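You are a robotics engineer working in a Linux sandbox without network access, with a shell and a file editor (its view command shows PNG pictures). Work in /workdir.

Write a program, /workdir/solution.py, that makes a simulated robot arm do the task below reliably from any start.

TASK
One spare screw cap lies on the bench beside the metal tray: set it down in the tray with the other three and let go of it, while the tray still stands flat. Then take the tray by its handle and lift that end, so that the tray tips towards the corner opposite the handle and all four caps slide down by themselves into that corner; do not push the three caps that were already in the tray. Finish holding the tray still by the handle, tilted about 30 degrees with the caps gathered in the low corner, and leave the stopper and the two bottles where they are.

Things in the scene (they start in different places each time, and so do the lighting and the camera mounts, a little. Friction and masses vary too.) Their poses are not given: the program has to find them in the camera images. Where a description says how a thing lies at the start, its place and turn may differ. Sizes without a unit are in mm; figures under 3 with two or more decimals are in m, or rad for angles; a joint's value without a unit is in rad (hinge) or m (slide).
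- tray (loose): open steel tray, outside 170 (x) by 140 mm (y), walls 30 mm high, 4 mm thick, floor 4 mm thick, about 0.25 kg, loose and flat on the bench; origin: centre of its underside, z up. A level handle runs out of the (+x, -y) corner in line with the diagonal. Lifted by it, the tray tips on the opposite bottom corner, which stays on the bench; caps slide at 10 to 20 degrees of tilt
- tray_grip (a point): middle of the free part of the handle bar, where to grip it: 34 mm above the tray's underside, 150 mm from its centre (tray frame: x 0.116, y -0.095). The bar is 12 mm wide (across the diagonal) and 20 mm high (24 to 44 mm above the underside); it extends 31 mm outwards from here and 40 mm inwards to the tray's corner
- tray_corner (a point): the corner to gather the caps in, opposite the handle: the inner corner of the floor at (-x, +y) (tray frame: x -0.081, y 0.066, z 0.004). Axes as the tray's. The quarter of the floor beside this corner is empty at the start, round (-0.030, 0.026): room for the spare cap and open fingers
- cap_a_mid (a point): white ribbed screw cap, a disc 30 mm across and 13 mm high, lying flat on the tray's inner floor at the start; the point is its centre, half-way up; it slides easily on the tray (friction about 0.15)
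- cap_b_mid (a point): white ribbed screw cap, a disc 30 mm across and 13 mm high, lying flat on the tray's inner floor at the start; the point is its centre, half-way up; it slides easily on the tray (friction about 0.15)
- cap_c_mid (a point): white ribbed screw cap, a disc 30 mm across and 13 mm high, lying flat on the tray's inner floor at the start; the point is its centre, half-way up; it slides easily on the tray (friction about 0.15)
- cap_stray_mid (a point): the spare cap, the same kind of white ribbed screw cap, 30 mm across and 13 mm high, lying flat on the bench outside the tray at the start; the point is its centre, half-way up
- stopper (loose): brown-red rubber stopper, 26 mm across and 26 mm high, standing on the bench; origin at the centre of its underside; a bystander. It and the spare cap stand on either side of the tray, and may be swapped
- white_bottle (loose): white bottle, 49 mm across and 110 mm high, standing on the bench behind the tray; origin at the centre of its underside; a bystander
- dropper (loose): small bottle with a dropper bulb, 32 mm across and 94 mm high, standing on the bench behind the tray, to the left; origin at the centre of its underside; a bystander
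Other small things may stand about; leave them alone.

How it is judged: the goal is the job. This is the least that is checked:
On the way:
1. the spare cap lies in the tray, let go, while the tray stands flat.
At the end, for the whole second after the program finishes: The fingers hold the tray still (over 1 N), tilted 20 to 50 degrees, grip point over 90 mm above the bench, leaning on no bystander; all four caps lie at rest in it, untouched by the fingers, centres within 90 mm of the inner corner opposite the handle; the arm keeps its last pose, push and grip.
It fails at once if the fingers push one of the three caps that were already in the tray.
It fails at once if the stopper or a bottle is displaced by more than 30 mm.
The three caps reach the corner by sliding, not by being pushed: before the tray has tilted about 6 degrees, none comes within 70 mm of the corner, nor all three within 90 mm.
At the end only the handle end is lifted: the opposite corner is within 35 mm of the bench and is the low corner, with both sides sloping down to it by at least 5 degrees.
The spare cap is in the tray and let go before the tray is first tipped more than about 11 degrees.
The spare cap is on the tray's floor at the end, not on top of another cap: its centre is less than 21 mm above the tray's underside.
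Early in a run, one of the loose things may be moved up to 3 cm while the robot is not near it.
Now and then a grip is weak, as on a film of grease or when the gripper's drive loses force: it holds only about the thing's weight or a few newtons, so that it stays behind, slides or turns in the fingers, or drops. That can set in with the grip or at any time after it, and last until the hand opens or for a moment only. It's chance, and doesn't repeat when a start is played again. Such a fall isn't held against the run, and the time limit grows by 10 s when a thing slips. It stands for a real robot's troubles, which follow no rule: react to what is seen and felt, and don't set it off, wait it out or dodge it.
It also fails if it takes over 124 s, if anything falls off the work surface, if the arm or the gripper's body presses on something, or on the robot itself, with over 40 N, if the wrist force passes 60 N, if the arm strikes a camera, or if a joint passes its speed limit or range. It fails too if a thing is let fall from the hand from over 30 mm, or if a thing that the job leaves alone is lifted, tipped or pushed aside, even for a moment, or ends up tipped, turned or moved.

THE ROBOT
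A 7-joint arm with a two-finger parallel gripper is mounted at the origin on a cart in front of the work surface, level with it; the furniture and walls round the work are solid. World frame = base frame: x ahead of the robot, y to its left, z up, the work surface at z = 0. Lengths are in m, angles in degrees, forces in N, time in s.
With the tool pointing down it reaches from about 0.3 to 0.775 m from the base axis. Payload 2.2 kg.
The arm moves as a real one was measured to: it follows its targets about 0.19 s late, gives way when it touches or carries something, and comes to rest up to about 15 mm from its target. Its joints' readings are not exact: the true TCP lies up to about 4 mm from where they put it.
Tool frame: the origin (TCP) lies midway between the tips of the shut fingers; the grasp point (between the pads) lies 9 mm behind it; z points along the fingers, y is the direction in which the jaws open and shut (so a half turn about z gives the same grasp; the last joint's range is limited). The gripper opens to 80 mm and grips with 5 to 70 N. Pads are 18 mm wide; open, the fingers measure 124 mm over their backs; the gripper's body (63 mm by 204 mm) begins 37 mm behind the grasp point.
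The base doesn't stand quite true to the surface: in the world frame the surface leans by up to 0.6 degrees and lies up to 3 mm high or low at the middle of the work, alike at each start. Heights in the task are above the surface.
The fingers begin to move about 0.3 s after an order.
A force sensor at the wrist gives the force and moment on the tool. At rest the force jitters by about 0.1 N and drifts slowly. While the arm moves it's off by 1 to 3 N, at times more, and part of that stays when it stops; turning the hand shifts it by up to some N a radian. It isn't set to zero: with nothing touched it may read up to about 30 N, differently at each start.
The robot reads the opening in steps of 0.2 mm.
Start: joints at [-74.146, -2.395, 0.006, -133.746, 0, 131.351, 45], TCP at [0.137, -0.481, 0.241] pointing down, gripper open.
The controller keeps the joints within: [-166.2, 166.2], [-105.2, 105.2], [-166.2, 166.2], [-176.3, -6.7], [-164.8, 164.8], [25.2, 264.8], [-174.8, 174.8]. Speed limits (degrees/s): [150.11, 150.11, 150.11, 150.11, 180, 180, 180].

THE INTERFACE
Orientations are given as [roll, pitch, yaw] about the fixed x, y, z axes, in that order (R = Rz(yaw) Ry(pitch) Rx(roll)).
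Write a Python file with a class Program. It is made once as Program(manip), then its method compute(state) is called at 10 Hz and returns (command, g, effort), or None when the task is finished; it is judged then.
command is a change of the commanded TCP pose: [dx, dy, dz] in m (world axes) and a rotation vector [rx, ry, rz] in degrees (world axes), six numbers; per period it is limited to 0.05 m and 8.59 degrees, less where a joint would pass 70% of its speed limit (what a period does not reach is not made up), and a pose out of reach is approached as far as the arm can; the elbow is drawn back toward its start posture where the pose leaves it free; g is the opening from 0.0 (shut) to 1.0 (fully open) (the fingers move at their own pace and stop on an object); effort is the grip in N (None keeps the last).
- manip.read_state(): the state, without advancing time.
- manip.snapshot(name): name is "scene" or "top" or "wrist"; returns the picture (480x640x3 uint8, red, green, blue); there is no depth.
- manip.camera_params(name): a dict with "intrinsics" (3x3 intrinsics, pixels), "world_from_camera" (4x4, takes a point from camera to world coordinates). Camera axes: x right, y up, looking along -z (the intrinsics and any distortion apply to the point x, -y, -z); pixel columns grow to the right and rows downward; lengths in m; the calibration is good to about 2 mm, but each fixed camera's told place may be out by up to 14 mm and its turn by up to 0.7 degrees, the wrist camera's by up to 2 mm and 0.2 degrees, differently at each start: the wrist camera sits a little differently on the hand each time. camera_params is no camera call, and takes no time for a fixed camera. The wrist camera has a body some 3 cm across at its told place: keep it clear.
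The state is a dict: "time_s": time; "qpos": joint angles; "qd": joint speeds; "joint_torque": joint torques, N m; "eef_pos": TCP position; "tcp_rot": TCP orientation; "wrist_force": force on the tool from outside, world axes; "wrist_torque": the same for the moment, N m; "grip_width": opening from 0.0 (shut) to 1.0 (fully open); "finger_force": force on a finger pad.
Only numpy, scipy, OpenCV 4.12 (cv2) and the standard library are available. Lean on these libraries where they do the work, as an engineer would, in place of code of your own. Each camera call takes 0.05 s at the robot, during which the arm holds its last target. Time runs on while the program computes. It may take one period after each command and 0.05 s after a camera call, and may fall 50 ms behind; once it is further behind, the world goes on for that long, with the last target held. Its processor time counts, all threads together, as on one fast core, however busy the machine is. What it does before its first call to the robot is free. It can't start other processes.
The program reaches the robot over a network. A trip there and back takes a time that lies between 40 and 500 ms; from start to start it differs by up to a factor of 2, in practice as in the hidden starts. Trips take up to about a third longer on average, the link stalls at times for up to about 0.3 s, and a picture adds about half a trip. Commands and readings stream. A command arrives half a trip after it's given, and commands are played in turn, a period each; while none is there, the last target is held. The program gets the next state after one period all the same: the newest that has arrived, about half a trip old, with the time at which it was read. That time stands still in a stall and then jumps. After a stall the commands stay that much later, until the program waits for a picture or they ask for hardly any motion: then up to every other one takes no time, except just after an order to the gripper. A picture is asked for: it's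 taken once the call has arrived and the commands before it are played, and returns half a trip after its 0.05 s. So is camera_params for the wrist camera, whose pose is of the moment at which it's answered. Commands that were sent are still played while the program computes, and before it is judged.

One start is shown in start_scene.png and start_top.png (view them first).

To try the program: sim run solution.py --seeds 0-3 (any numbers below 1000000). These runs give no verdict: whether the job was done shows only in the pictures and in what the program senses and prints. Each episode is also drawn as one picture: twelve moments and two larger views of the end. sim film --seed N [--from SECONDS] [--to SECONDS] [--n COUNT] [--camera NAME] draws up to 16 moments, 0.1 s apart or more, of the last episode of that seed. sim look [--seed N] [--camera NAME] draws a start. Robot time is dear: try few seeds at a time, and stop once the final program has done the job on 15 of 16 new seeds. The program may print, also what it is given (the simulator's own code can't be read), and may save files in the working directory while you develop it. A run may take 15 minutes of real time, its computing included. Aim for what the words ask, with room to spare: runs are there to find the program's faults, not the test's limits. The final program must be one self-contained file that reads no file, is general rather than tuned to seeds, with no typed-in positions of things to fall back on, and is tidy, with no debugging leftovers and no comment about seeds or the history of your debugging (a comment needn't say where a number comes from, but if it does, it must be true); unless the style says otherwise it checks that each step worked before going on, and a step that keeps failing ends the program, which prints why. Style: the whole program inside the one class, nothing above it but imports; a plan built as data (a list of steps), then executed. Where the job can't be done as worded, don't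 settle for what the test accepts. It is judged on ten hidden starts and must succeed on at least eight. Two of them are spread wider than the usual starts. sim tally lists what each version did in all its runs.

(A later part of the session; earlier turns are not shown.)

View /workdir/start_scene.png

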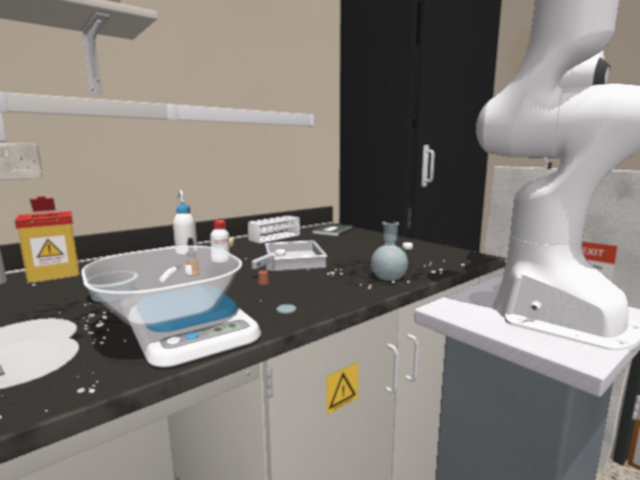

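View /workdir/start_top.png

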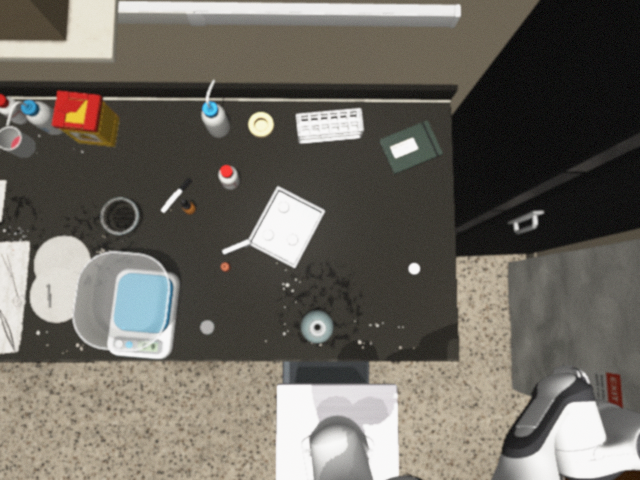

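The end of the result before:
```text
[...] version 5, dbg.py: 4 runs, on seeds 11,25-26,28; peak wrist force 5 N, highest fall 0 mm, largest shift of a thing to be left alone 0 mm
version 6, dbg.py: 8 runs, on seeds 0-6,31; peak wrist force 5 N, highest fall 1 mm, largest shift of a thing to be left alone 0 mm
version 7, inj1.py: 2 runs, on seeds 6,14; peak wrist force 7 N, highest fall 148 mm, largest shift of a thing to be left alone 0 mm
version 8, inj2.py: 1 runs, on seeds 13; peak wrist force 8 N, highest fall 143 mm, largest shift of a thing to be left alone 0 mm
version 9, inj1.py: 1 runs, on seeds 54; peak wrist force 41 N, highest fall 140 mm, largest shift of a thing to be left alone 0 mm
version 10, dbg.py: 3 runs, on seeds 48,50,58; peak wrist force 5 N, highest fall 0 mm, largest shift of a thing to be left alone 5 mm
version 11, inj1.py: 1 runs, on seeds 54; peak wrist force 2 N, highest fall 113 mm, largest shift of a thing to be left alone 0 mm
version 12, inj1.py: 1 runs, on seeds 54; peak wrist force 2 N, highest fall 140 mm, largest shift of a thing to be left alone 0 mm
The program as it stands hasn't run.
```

View /workdir/pics/part_3_54.png

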